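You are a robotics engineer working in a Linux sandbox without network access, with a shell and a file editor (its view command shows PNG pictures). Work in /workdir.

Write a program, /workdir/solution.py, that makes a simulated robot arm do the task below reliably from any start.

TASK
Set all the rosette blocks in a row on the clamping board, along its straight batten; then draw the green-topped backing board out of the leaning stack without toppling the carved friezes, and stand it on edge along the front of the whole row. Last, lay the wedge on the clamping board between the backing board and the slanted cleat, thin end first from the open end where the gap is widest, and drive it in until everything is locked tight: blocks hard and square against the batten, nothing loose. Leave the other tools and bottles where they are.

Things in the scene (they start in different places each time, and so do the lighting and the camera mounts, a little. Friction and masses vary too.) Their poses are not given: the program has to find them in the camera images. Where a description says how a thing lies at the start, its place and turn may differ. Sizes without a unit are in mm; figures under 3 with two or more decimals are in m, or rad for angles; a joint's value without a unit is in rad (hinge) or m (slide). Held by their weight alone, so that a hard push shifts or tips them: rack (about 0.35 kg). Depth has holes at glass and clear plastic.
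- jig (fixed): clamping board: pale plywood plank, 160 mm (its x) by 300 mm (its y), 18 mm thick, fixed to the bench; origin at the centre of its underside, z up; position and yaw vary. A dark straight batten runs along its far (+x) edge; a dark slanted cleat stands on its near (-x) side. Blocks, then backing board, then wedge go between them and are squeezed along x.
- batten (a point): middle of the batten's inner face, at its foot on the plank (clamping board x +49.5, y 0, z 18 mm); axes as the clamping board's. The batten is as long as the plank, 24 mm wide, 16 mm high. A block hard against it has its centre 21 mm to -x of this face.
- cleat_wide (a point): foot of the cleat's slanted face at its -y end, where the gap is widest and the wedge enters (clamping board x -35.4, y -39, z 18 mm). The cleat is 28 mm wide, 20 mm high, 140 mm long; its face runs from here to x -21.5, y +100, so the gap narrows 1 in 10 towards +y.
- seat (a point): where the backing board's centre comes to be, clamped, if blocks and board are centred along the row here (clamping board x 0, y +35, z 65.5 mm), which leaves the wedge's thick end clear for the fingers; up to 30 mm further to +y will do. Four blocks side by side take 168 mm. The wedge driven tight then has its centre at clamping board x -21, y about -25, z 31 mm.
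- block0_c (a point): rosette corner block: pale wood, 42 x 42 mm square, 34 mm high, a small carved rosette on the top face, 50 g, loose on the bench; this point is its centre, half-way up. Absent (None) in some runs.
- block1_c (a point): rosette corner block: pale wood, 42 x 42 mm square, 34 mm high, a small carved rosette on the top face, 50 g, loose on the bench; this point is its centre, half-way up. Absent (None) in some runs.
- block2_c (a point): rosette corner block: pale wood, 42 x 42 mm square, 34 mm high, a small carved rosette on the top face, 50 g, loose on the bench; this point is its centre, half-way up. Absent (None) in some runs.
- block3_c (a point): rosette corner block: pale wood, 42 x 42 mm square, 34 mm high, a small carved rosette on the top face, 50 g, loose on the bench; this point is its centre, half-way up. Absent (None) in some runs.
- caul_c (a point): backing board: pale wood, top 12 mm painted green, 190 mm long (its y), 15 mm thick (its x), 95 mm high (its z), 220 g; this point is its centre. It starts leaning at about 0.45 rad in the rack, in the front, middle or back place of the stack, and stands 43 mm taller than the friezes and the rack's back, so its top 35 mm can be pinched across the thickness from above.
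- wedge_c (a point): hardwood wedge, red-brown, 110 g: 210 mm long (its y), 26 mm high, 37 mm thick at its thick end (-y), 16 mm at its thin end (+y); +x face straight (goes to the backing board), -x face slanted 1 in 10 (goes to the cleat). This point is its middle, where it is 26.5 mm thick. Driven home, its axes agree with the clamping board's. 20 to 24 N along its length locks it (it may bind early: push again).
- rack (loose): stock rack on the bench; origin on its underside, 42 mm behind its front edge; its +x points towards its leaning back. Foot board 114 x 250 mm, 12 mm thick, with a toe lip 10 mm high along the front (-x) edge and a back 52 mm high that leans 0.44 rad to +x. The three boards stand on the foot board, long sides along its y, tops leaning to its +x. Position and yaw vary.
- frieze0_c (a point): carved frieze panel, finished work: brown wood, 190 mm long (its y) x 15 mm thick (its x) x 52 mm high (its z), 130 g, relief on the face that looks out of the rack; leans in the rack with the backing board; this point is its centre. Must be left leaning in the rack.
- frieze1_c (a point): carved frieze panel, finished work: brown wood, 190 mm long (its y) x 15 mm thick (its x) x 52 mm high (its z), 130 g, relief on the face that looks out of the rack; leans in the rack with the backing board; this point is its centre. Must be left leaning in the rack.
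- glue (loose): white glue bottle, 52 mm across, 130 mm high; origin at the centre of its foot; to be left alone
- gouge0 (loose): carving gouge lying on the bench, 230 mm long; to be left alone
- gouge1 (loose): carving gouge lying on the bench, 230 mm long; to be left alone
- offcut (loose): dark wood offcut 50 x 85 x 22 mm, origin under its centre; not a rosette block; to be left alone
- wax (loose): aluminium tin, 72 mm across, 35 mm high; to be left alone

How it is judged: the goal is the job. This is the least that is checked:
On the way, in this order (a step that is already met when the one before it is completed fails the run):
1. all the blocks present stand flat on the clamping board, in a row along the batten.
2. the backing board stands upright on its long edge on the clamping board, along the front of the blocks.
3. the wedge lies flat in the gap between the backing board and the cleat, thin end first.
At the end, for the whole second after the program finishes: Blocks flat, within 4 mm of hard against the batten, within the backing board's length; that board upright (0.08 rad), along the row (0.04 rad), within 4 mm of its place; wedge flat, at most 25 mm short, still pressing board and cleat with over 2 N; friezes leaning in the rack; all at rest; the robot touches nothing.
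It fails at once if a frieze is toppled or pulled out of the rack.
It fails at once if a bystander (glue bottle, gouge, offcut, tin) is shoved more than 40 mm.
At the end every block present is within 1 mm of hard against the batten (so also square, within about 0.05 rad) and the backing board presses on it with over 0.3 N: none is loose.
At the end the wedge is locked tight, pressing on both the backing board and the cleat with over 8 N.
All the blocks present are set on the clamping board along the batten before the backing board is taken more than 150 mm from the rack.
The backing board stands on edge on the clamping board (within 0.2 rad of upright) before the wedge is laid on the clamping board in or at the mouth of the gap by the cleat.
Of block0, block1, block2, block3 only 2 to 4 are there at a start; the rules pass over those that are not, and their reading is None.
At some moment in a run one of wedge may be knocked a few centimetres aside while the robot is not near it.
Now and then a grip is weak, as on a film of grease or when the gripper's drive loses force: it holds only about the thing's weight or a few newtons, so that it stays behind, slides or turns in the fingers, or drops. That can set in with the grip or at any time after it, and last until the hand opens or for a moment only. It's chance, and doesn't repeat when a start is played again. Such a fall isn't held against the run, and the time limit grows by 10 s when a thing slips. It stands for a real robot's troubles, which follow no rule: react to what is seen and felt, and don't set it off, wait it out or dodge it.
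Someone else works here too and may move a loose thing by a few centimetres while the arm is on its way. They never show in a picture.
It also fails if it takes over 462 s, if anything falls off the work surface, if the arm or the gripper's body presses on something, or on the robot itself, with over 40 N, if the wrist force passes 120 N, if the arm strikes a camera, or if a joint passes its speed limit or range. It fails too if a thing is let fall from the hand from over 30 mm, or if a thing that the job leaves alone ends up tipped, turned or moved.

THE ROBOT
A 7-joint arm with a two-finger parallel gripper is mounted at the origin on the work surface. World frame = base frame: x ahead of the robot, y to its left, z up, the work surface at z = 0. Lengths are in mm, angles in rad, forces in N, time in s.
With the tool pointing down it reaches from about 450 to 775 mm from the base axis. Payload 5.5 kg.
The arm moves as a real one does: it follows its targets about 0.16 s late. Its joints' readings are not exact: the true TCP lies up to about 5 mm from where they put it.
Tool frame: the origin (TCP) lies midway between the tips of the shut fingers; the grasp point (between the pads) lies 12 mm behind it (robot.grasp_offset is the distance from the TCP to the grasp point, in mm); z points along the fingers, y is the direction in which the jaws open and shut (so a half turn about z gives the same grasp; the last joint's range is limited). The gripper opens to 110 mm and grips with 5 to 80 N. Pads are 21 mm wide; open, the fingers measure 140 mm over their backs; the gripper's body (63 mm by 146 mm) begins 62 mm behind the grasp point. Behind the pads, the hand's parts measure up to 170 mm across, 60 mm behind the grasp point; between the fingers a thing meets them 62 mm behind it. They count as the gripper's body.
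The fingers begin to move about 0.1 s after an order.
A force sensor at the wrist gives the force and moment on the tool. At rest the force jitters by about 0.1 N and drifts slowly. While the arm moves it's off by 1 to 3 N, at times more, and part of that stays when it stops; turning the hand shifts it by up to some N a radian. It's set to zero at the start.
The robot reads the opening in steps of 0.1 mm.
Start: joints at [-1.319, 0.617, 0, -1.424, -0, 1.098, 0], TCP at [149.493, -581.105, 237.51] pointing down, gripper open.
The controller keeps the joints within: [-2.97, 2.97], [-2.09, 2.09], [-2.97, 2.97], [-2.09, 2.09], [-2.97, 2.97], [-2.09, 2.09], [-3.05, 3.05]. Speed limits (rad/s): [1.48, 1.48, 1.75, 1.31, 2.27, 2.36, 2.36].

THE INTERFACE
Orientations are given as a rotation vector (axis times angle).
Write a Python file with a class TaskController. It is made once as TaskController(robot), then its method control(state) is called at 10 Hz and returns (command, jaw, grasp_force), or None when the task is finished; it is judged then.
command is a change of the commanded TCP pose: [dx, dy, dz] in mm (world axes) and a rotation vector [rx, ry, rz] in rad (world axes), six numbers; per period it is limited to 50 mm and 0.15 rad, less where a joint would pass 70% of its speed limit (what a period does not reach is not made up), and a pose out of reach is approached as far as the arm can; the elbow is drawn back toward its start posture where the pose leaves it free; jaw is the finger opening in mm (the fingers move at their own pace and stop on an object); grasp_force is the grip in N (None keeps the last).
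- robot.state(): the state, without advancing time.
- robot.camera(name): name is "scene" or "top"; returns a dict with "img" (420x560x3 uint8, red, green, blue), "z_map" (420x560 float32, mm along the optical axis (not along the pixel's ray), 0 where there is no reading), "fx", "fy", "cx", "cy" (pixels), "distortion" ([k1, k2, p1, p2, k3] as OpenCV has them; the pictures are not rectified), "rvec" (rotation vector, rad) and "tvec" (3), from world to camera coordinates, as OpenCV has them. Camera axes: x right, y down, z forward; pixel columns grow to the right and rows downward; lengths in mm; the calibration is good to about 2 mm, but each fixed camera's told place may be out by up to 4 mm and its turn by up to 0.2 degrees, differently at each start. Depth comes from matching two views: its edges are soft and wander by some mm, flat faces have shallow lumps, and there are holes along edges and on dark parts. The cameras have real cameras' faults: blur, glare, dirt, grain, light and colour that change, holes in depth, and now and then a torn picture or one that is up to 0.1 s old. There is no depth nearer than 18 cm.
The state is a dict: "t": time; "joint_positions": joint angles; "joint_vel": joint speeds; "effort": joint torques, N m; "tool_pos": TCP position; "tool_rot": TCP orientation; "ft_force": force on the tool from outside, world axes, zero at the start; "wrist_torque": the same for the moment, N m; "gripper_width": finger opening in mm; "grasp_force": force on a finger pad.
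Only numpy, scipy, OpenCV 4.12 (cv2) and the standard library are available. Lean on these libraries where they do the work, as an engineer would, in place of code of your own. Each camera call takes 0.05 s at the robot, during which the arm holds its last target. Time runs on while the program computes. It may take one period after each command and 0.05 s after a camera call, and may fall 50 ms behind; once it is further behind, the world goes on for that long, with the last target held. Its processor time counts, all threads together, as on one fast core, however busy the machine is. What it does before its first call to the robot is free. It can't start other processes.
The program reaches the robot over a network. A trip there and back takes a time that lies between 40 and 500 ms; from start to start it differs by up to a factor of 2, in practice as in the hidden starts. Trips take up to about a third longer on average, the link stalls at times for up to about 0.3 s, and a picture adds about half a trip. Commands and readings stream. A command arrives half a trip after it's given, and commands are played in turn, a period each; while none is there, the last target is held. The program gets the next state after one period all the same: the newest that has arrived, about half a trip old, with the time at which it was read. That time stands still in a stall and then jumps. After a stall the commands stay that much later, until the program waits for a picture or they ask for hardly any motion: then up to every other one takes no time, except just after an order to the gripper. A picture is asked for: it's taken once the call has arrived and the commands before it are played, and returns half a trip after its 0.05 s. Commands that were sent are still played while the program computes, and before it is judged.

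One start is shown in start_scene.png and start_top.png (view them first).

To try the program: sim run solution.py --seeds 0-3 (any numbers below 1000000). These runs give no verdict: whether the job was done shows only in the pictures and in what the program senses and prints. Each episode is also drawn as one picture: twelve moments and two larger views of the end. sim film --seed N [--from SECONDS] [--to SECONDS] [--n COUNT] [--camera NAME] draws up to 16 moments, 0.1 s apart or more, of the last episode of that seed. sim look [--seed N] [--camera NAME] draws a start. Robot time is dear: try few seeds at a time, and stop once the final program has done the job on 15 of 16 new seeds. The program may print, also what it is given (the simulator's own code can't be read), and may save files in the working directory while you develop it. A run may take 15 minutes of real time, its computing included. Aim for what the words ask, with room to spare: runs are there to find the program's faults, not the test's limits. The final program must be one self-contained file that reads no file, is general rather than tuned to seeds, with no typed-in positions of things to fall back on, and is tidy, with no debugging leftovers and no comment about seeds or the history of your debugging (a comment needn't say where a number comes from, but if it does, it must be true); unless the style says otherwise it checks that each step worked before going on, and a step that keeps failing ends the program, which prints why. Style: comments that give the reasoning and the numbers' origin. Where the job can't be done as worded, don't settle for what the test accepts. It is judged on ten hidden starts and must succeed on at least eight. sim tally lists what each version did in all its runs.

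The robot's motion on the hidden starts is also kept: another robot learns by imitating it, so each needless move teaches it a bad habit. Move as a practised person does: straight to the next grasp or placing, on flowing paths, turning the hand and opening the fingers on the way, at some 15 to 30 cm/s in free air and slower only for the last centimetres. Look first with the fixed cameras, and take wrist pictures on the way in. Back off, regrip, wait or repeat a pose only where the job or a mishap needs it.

View /workdir/start_scene.png

View /workdir/start_top.png

```bash
cd /workdir; ls -la; sim --help; sim run --help; sim look --help; sim film --help; nproc; python3 -c "import cv2,scipy,numpy;print(cv2.__version__,scipy.__version__,numpy.__version__)"
```

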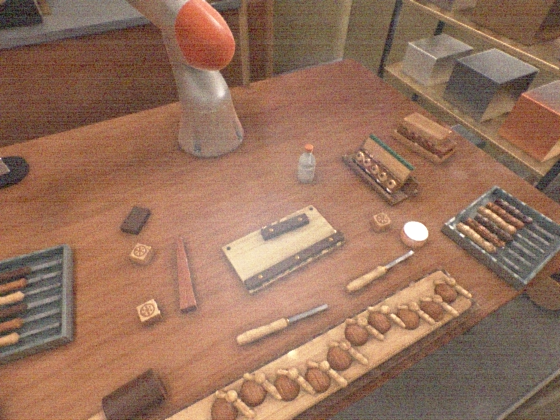

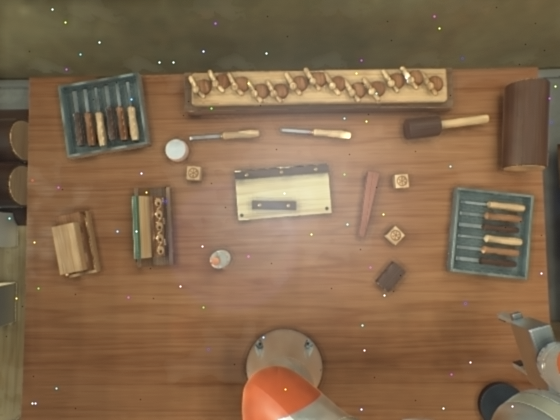

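```text
total 728
drwxr-xr-x  3 agent agent   4096 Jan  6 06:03 .
drwxr-xr-x 23 root  root    4096 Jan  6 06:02 ..
drwxr-xr-x  2 agent agent   4096 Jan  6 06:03 pics
-rw-r--r--  1 agent agent 469982 Jan  1  1970 start_scene.png
-rw-r--r--  1 agent agent 260278 Jan  1  1970 start_top.png
usage: sim [-h] {run,look,film,tally} ...

positional arguments:
  {run,look,film,tally}

options:
  -h, --help            show this help message and exit
usage: sim run [-h] [--seeds SEEDS] [--film] program

positional arguments:
  program

options:
  -h, --help     show this help message and exit
  --seeds SEEDS
  --film
usage: sim look [-h] [--seed SEED] [--camera CAMERA]

options:
  -h, --help       show this help message and exit
  --seed SEED
  --camera CAMERA
usage: sim film [-h] [--seed SEED] [--from START] [--to STOP] [--n N]
                [--camera CAMERA]

options:
  -h, --help       show this help message and exit
  --seed SEED
  --from START
  --to STOP
  --n N
  --camera CAMERA
4
4.12.0 1.16.1 2.3.5
```

```bash
cd /workdir; mkdir -p data dev; cat > dev/grab.py <<'E'
import numpy as np, pickle, time, os
class TaskController:
    def __init__(s, robot):
        s.r=robot
        print([a for a in dir(robot) if not a.startswith('_')], robot.grasp_offset)
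    def control(s, st):
        out=[]
        for i in range(4):
            for n in ('top','scene'):
                c=s.r.camera(n); out.append((n,c,s.r.state()['t']))
        print([o[2] for o in out]); print(st)
        for o in out[:2]: print({k:v for k,v in o[1].items() if k not in('img','z_map')})
        k=len(os.listdir('/workdir/data'))
        pickle.dump(out,open('/workdir/data/g%d_%d.pkl'%(k,int(time.time()*1000)%100000),'wb'))
        return None
E
time sim run dev/grab.py --seeds 0-1; ls data pics
```

```text
seed 0: ran (8.35 s)
  peaks (forces smoothed over 0.04 s; joint_speed as a share of its limit): {'wrist_N': 0.03, 'joint_speed': 0.0}
  printed:
    ['MotionError', 'camera', 'grasp_offset', 'state'] 12.5
    [0.5833, 1.4333, 2.3917, 3.2167, 4.15, 4.9333, 5.8333, 6.7583]
    {'t': 0.0, 'joint_positions': array([-1.31900564e+00,  6.17297048e-01,  1.09154260e-05, -1.42439742e+00,
            4.80956133e-08,  1.09828512e+00,  1.06174745e-05]), 'joint_vel': array([-0.00195861, -0.00104434, -0.00179786, -0.00043687,  0.00095364,
            0.00276995,  0.0003963 ]), 'effort': array([-5.40225743e-02, -6.04771115e+01, -4.80466763e-01,  2.46898206e+01,
           -6.51604214e-01,  7.37980413e-03,  5.18560689e-02]), 'tool_pos': array([ 149.49697745, -581.10988172,  237.51294149]), 'tool_rot': array([ 1.92414769e+00,  2.48177860e+00, -1.54396635e-03]), 'ft_force': array([0., 0., 0.]), 'wrist_torque': array([-0.003186  , -0.00206082, -0.00479225]), 'grasp_force': 0.0, 'gripper_width': 110.484}
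    {'fx': 372.89000000000004, 'fy': 372.89000000000004, 'cx': 279.5, 'cy': 209.5, 'distortion': array([-0.05,  0.06,  0.  ,  0.  ,  0.  ]), 'rvec': array([ 2.18061665, -2.19341709,  0.07919615]), 'tvec': array([  -4.8384596 ,  516.44509398, 1172.34633846])}
    {'fx': 339.99875, 'fy': 339.955, 'cx': 275.39625, 'cy': 213.56875, 'distortion': array([-0.04981,  0.05189, -0.00034,  0.00079, -0.01515]), 'rvec': array([ 2.19481329,  1.24537367, -0.43065955]), 'tvec': array([-263.41837504, -297.02383644, 1244.86659233])}
seed 1: ran (8.35 s)
  peaks (forces smoothed over 0.04 s; joint_speed as a share of its limit): {'wrist_N': 0.03, 'joint_speed': 0.0}
  printed:
    ['MotionError', 'camera', 'grasp_offset', 'state'] 12.5
    [0.5833, 1.5417, 2.4583, 3.3583, 4.2667, 5.1, 5.9667, 6.8]
    {'t': 0.0, 'joint_positions': array([-1.31899879e+00,  6.17303331e-01,  1.35419574e-06, -1.42440425e+00,
            1.98481699e-06,  1.09830326e+00, -2.93380965e-06]), 'joint_vel': array([-0.00165611, -0.00027608,  0.00214893,  0.00135275,  0.00121331,
            0.0011997 ,  0.00098896]), 'effort': array([-4.64519980e-02, -6.04207792e+01, -4.53385784e-01,  2.47568779e+01,
           -6.01424136e-01,  2.90153453e-02,  5.09740569e-02]), 'tool_pos': array([ 149.49398456, -581.10127201,  237.50672748]), 'tool_rot': array([ 1.92414969e+00,  2.48181126e+00, -1.51866380e-03]), 'ft_force': array([0., 0., 0.]), 'wrist_torque': array([ 0.00472904, -0.01081982,  0.00320115]), 'grasp_force': 0.0, 'gripper_width': 110.484}
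    {'fx': 372.89000000000004, 'fy': 372.89000000000004, 'cx': 279.5, 'cy': 209.5, 'distortion': array([-0.05,  0.06,  0.  ,  0.  ,  0.  ]), 'rvec': array([ 2.15920903, -2.20403414,  0.08687239]), 'tvec': array([  13.24735566,  512.42621615, 1192.29148178])}
    {'fx': 339.99875, 'fy': 339.955, 'cx': 275.39625, 'cy': 213.56875, 'distortion': array([-0.04981,  0.05189, -0.00034,  0.00079, -0.01515]), 'rvec': array([ 2.18107631,  1.18369264, -0.43232742]), 'tvec': array([-284.64814679, -274.9933739 , 1231.28366709])}
2 run
data:
g0_35500.pkl
g1_37217.pkl

pics:

real	0m32.132s
user	0m0.077s
sys	0m0.009s
```

```bash
cd /workdir; sed -i 's/range(4)/range(3)/; /print/d' dev/grab.py; sed -i 's/^        s.r=robot/        s.r=robot/' dev/grab.py; cat dev/grab.py; sim run dev/grab.py --seeds 2-11 | grep seed; ls -tr data pics
cat > dev/common.py <<'E'
import numpy as np, cv2, pickle, glob
def load(k): return pickle.load(open(glob.glob('/workdir/data/g%d_*.pkl'%k)[0],'rb'))
def cloud(c):
    K=np.array([[c['fx'],0,c['cx']],[0,c['fy'],c['cy']],[0,0,1]])
    u,v=np.meshgrid(np.arange(560.),np.arange(420.))
    n=cv2.undistortPoints(np.stack([u,v],-1).reshape(-1,1,2),K,np.array(c['distortion'])).reshape(420,560,2)
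    z=c['z_map']; P=np.dstack([n*z[...,None],z])
    R=cv2.Rodrigues(np.array(c['rvec']))[0]
    W=(P-c['tvec'])@R; W[z<=0]=np.nan
    return W
E
cat > dev/v1.py <<'E'
import sys; sys.path.insert(0,'/workdir/dev')
from common import *
k=int(sys.argv[1]); d=load(k); rows=[]
for n,c,t in d[:2]:
    W=cloud(c); R=cv2.Rodrigues(np.array(c['rvec']))[0]; print(n,-R.T@c['tvec'])
    h=cv2.applyColorMap(np.clip((np.nan_to_num(W[...,2])+10)*255/70,0,255).astype('u1'),cv2.COLORMAP_TURBO); h[np.isnan(W[...,2])]=0
    im=c['img'][...,::-1]
    sl=(slice(80,320),slice(100,460)) if n=='top' else (slice(120,360),slice(100,460))
    rows.append(np.hstack([cv2.resize(x[sl],None,fx=2.7,fy=2.7,interpolation=cv2.INTER_CUBIC) for x in (im,h)]))
cv2.imwrite('/workdir/pics/v.png',np.vstack(rows))
E
python3 dev/v1.py 0
```

View /workdir/pics/v.png

```text
import numpy as np, pickle, time, os
class TaskController:
    def __init__(s, robot):
        s.r=robot
    def control(s, st):
        out=[]
        for i in range(3):
            for n in ('top','scene'):
                c=s.r.camera(n); out.append((n,c,s.r.state()['t']))
        k=len(os.listdir('/workdir/data'))
        pickle.dump(out,open('/workdir/data/g%d_%d.pkl'%(k,int(time.time()*1000)%100000),'wb'))
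        return None
seed 2: ran (6.02 s)
seed 3: ran (6.56 s)
seed 4: ran (6.83 s)
seed 5: ran (5.77 s)
seed 6: ran (6.35 s)
seed 7: ran (5.6 s)
seed 8: ran (6.95 s)
seed 9: ran (6.51 s)
seed 10: ran (6.54 s)
seed 11: ran (6.68 s)
pics:

data:
g0_35500.pkl
g1_37217.pkl
g2_79980.pkl
g3_80096.pkl
g4_81359.pkl
g5_82015.pkl
g6_2428.pkl
g7_2987.pkl
g8_4821.pkl
g9_5386.pkl
g10_22479.pkl
g11_23824.pkl
top [ 417.35482144    4.84874215 1228.86392236]
scene [ 999.84213404 -316.71330959  756.77855316]
```

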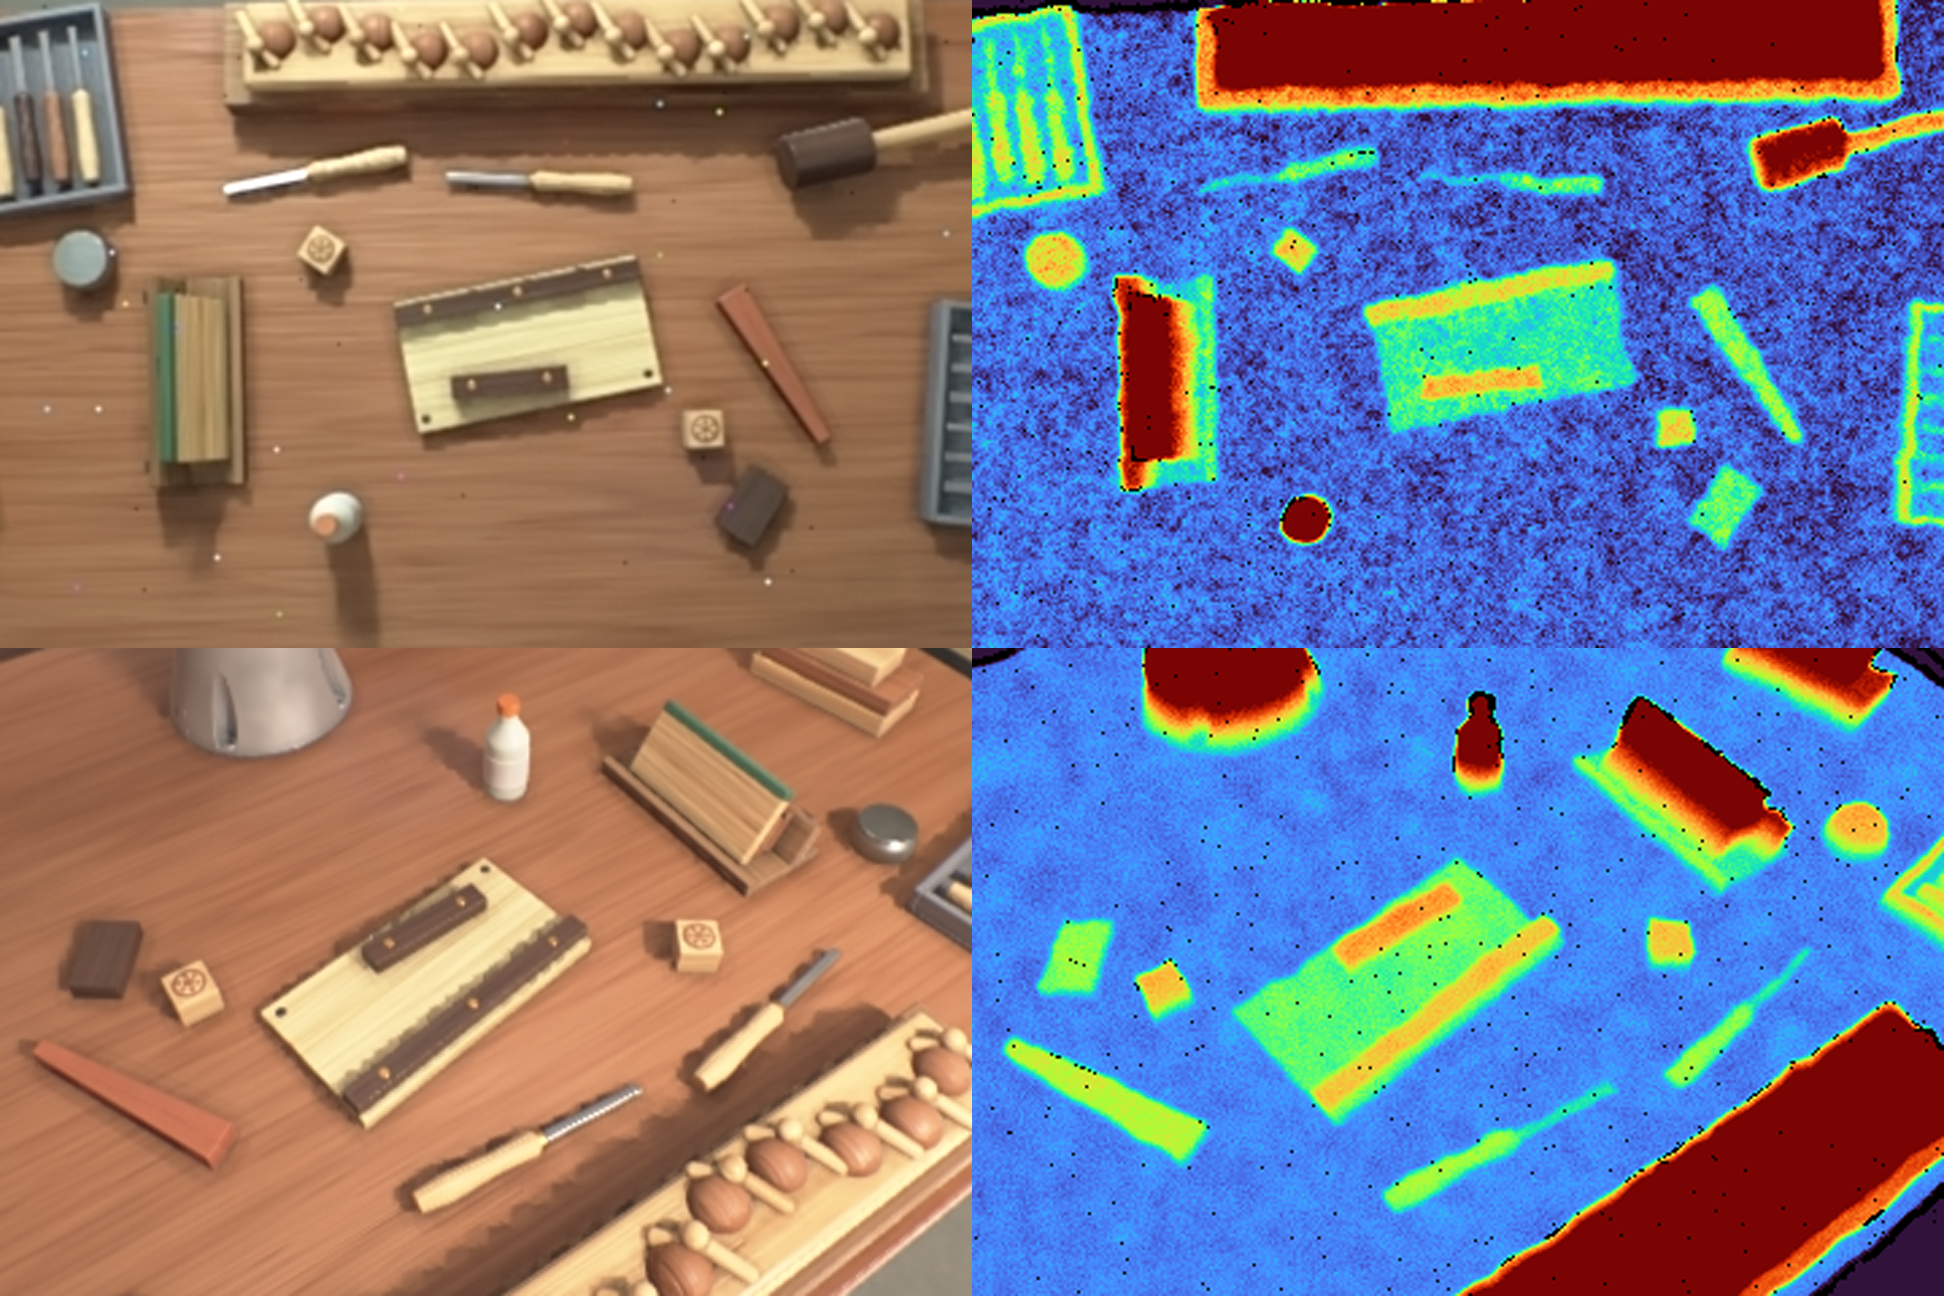

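```bash
cd /workdir; cat > dev/v2.py <<'E'
import sys; sys.path.insert(0,'/workdir/dev')
from common import *
for nm,i,sl in (('a',0,(slice(100,320),slice(90,470))),('b',1,(slice(110,350),slice(80,460)))):
  ims=[cv2.resize(load(k)[i][1]['img'][sl][...,::-1],None,fx=1.7,fy=1.7,interpolation=cv2.INTER_CUBIC) for k in range(12)]
  cv2.imwrite('/workdir/pics/%s.png'%nm,np.vstack([np.hstack(ims[j*3:j*3+3]) for j in range(4)]))
E
python3 dev/v2.py
```

View /workdir/pics/a.png

View /workdir/pics/b.png

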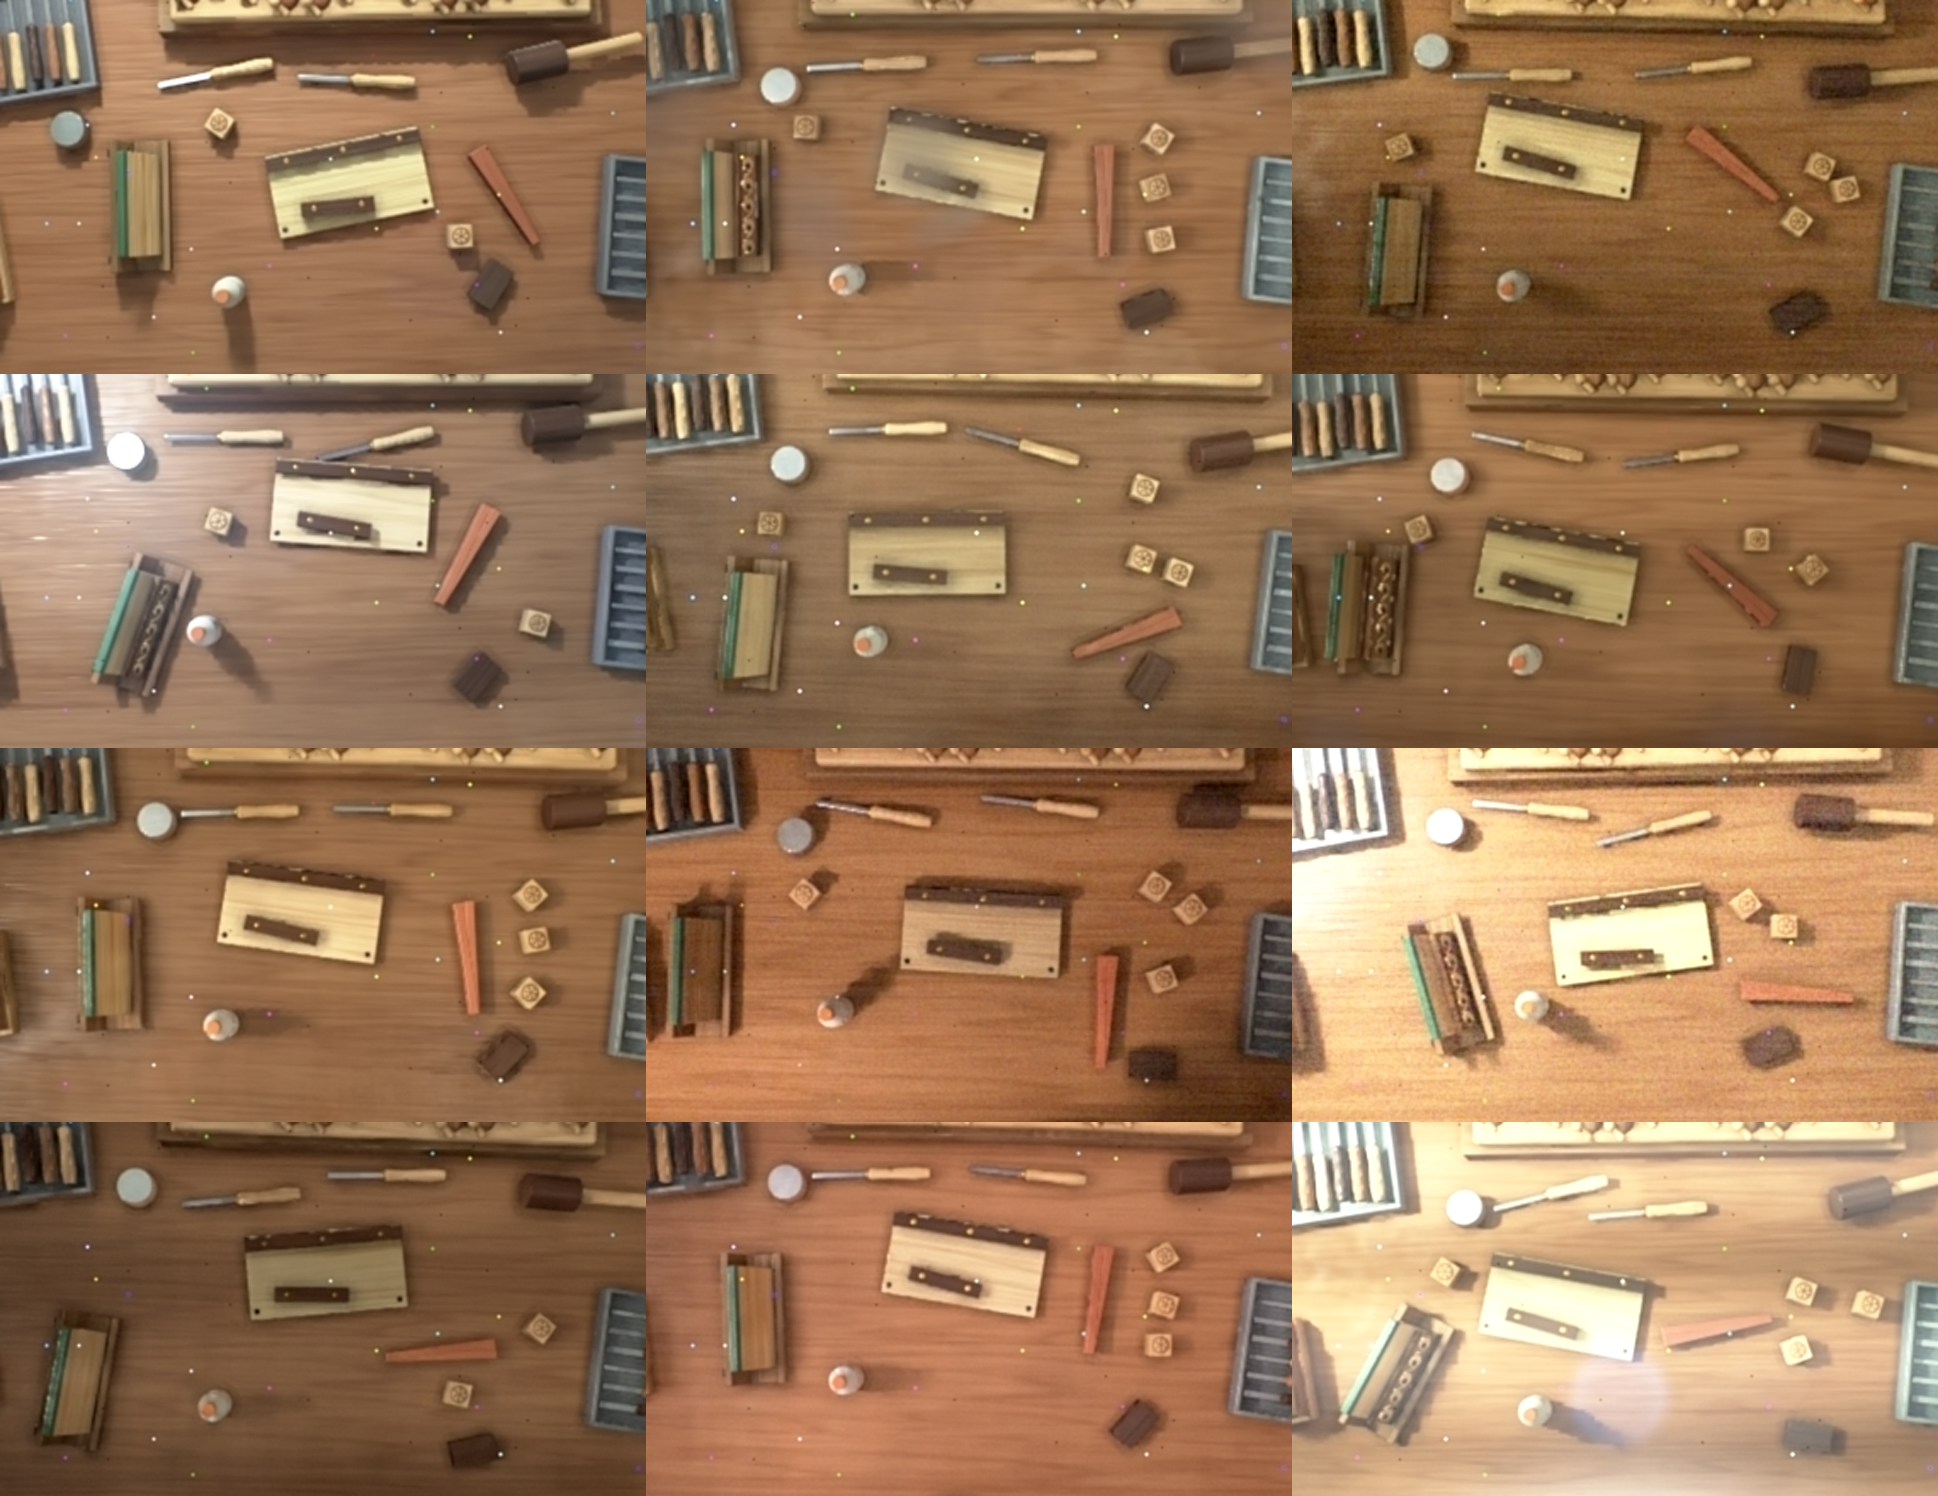

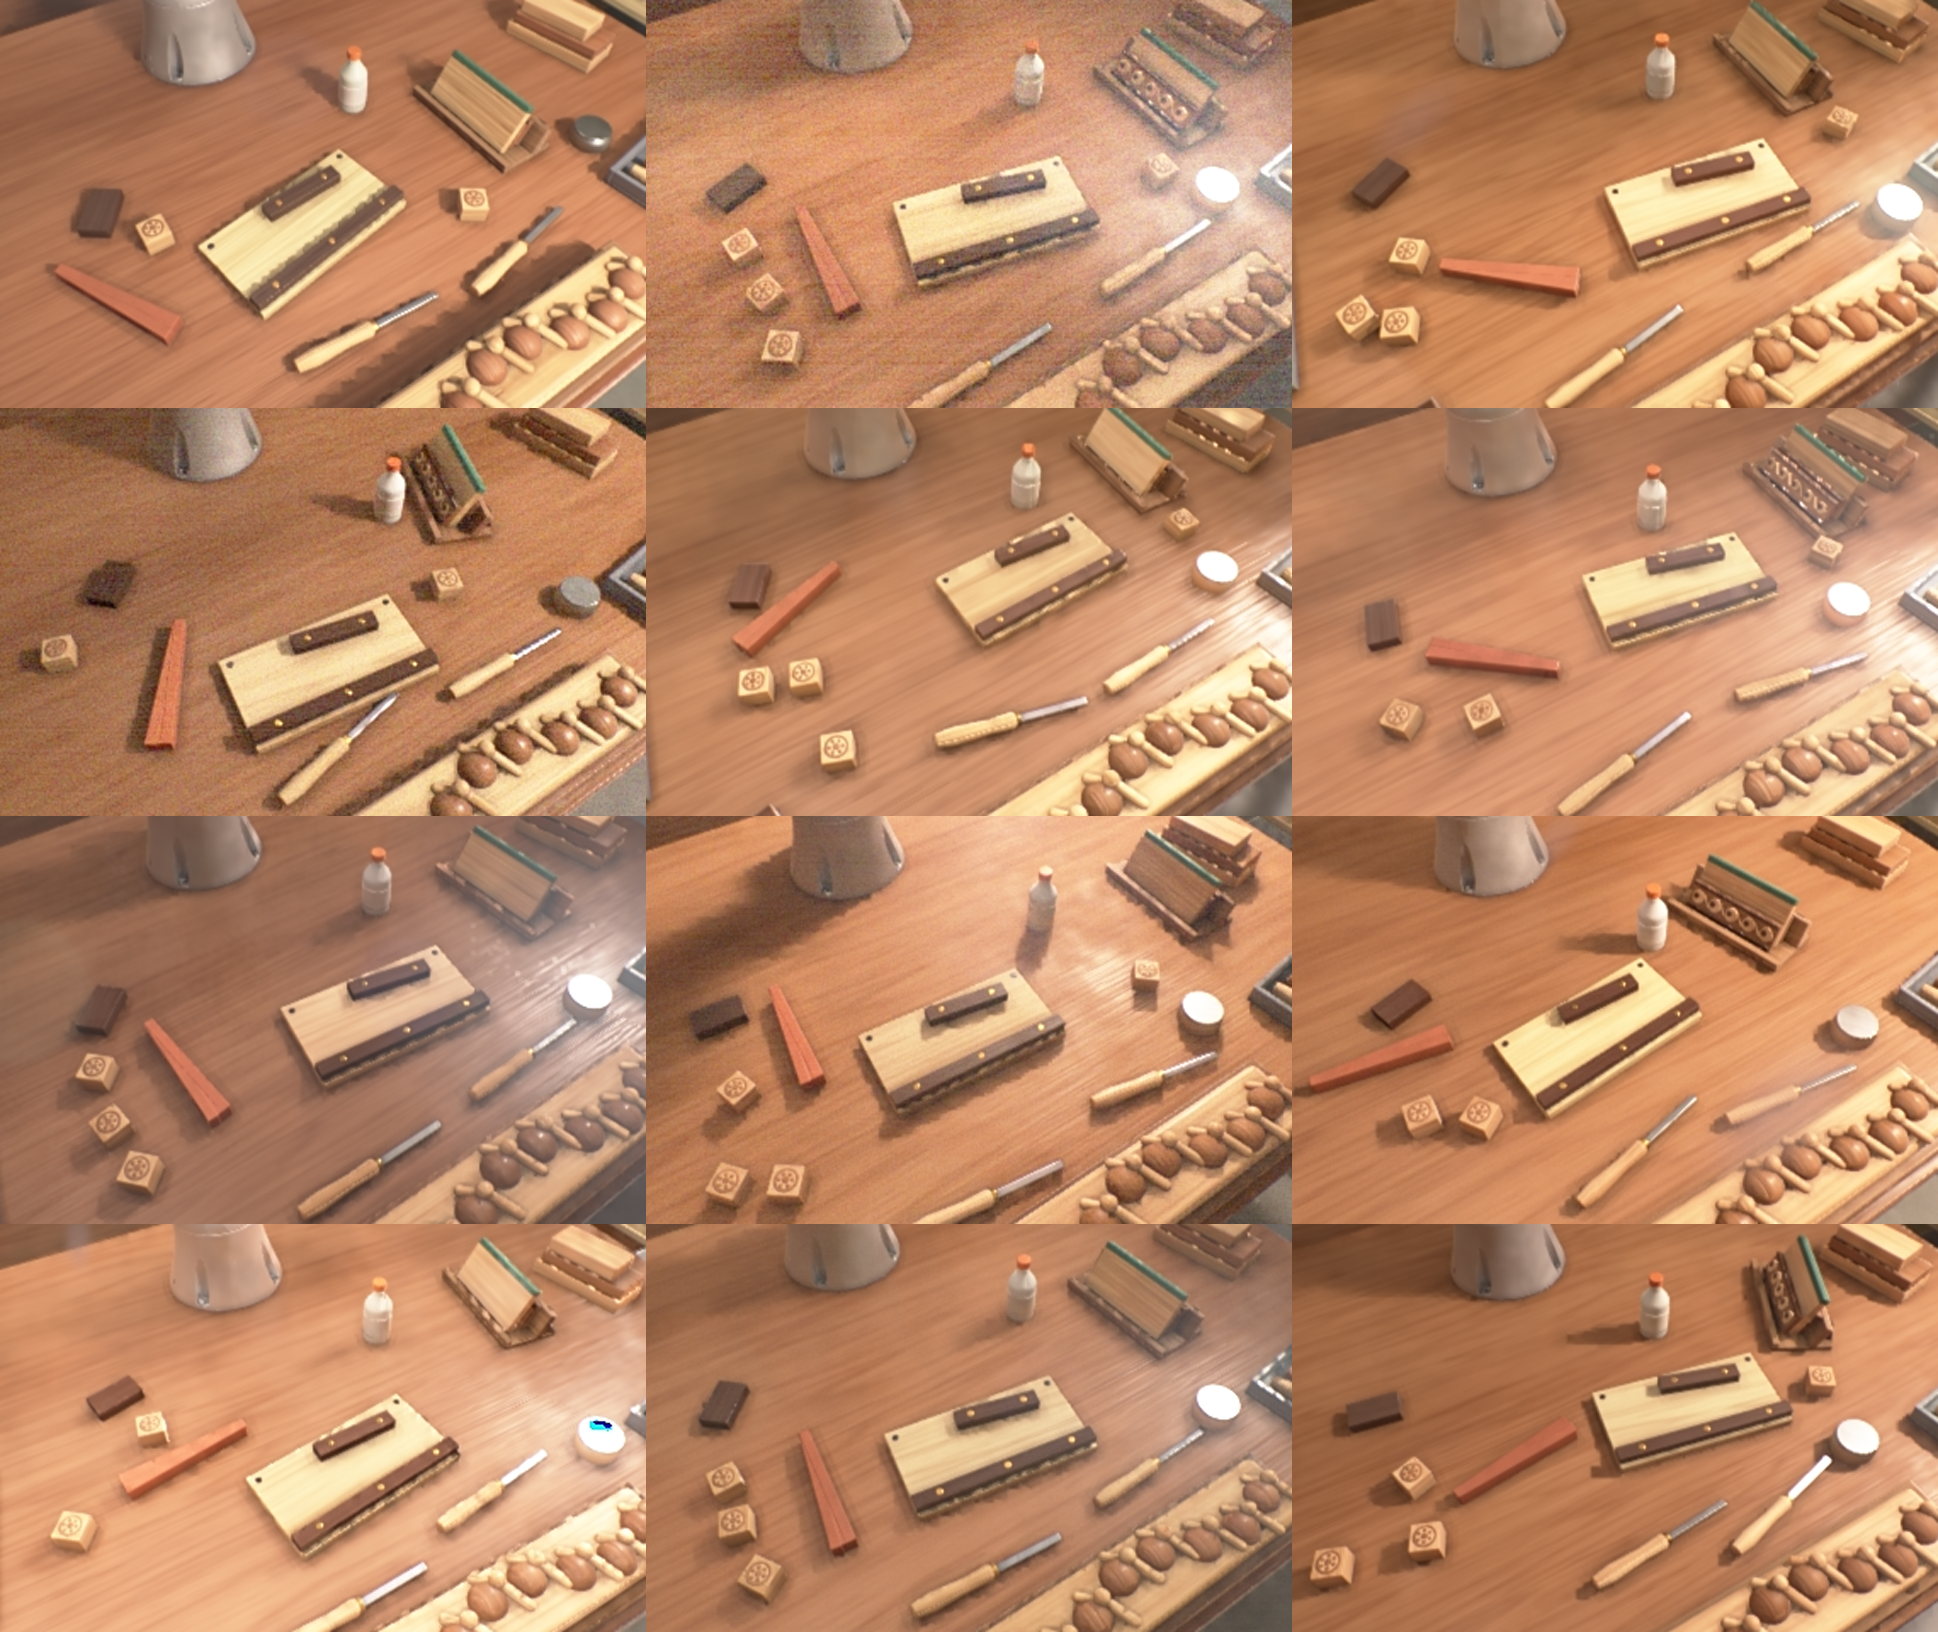

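```bash
cd /workdir; mkdir -p exp; cat > dev/exp1.py <<'E'
import numpy as np, pickle, time
from scipy.spatial.transform import Rotation as Ro
def RM(yaw,tilt=0): return Ro.from_euler('ZX',[yaw,np.pi+tilt])
class TaskController:
    def __init__(s, robot):
        s.r=robot; s.g=None; s.log=[]; s.pics=[]; s.jaw=70; s.tag=''
    def control(s, st):
        s.st=st
        if s.g is None:
            s.p=np.array(st['tool_pos']); s.R=Ro.from_rotvec(st['tool_rot']); s.g=s.run()
        try: p,R=next(s.g)
        except StopIteration:
            pickle.dump((s.log,s.pics),open('/workdir/exp/e1_%d.pkl'%(time.time()*10%1e6),'wb')); return None
        c=np.r_[p-s.p,(R*s.R.inv()).as_rotvec()]; s.p,s.R=p,R
        s.log.append((s.tag,dict(st),p,R.as_rotvec(),s.jaw))
        return c,s.jaw,30
    def go(s,p,R=None,v=200):
        p=np.array(p,float);p0,R0=s.p,s.R; R=R or R0; rv=(R*R0.inv()).as_rotvec()
        n=int(max(np.linalg.norm(p-p0)/v,np.linalg.norm(rv)/.8,.3)*10)+1
        for i in range(1,n+1):
            u=.5-.5*np.cos(np.pi*i/n); yield p0+(p-p0)*u,Ro.from_rotvec(rv*u)*R0
    def wait(s,n):
        for i in range(n): yield s.p,s.R
    def pic(s,names=('scene',)):
        yield from s.wait(4)
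        for n in names:
            c=s.r.camera(n); s.pics.append((n,c,s.r.state(),s.p,s.R.as_rotvec()))
    def run(s):
        yield from s.pic(('scene','top'))
        for p,yaw,jaw in (((520,-330,130),2.3,70),((520,-330,130),1.3,70),((640,-200,300),2.6,70),((640,-200,300),1.1,40),((560,0,110),np.pi/2,42),((560,230,130),2.6,70),((560,230,130),3.8,70)):
            s.jaw=jaw; s.tag='move'
            yield from s.go(p,RM(yaw)); yield from s.pic(('scene','top'))
        s.jaw=0
        yield from s.go((560,-60,100),RM(np.pi/2)); yield from s.go((560,-60,28)); yield from s.wait(10)
        s.tag='down'; f0=s.st['ft_force'].copy()
        while s.st['ft_force'][2]-f0[2]<5 and s.p[2]>5: yield s.p+[0,0,-.2],s.R
        yield from s.wait(10)
        yield from s.go(s.p+[0,0,8]); yield from s.wait(10)
        s.tag='side'; yield from s.go(s.p+[15,0,0]); yield from s.wait(8); f0=s.st['ft_force'].copy()
        while s.st['ft_force'][0]-f0[0]>-5 and s.p[0]<640: yield s.p+[.3,0,0],s.R
        yield from s.wait(10)
        yield from s.go(s.p+[-10,0,0]); yield from s.wait(10)
E
python3 - <<'E'
import sys; sys.path.insert(0,'/workdir/dev')
from common import *
for k in (0,1):
    W=cloud(load(k)[1][1]); 
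    for x in range(480,660,10):
        m=(abs(W[...,0]-x)<5)&(abs(W[...,1]+60)<10); print(x,round(float(np.median(W[m][:,2]))),end=' | ')
    print()
E
```

```text
480 40 | 490 39 | 500 25 | 510 18 | 520 18 | 530 18 | 540 19 | 550 21 | 560 21 | 570 21 | 580 32 | 590 35 | 600 32 | 610 6 | 620 1 | 630 1 | 640 3 | 650 1 | 
480 22 | 490 21 | 500 22 | 510 23 | 520 23 | 530 24 | 540 24 | 550 24 | 560 24 | 570 25 | 580 25 | 590 32 | 600 38 | 610 38 | 620 26 | 630 7 | 640 6 | 650 6 |
```

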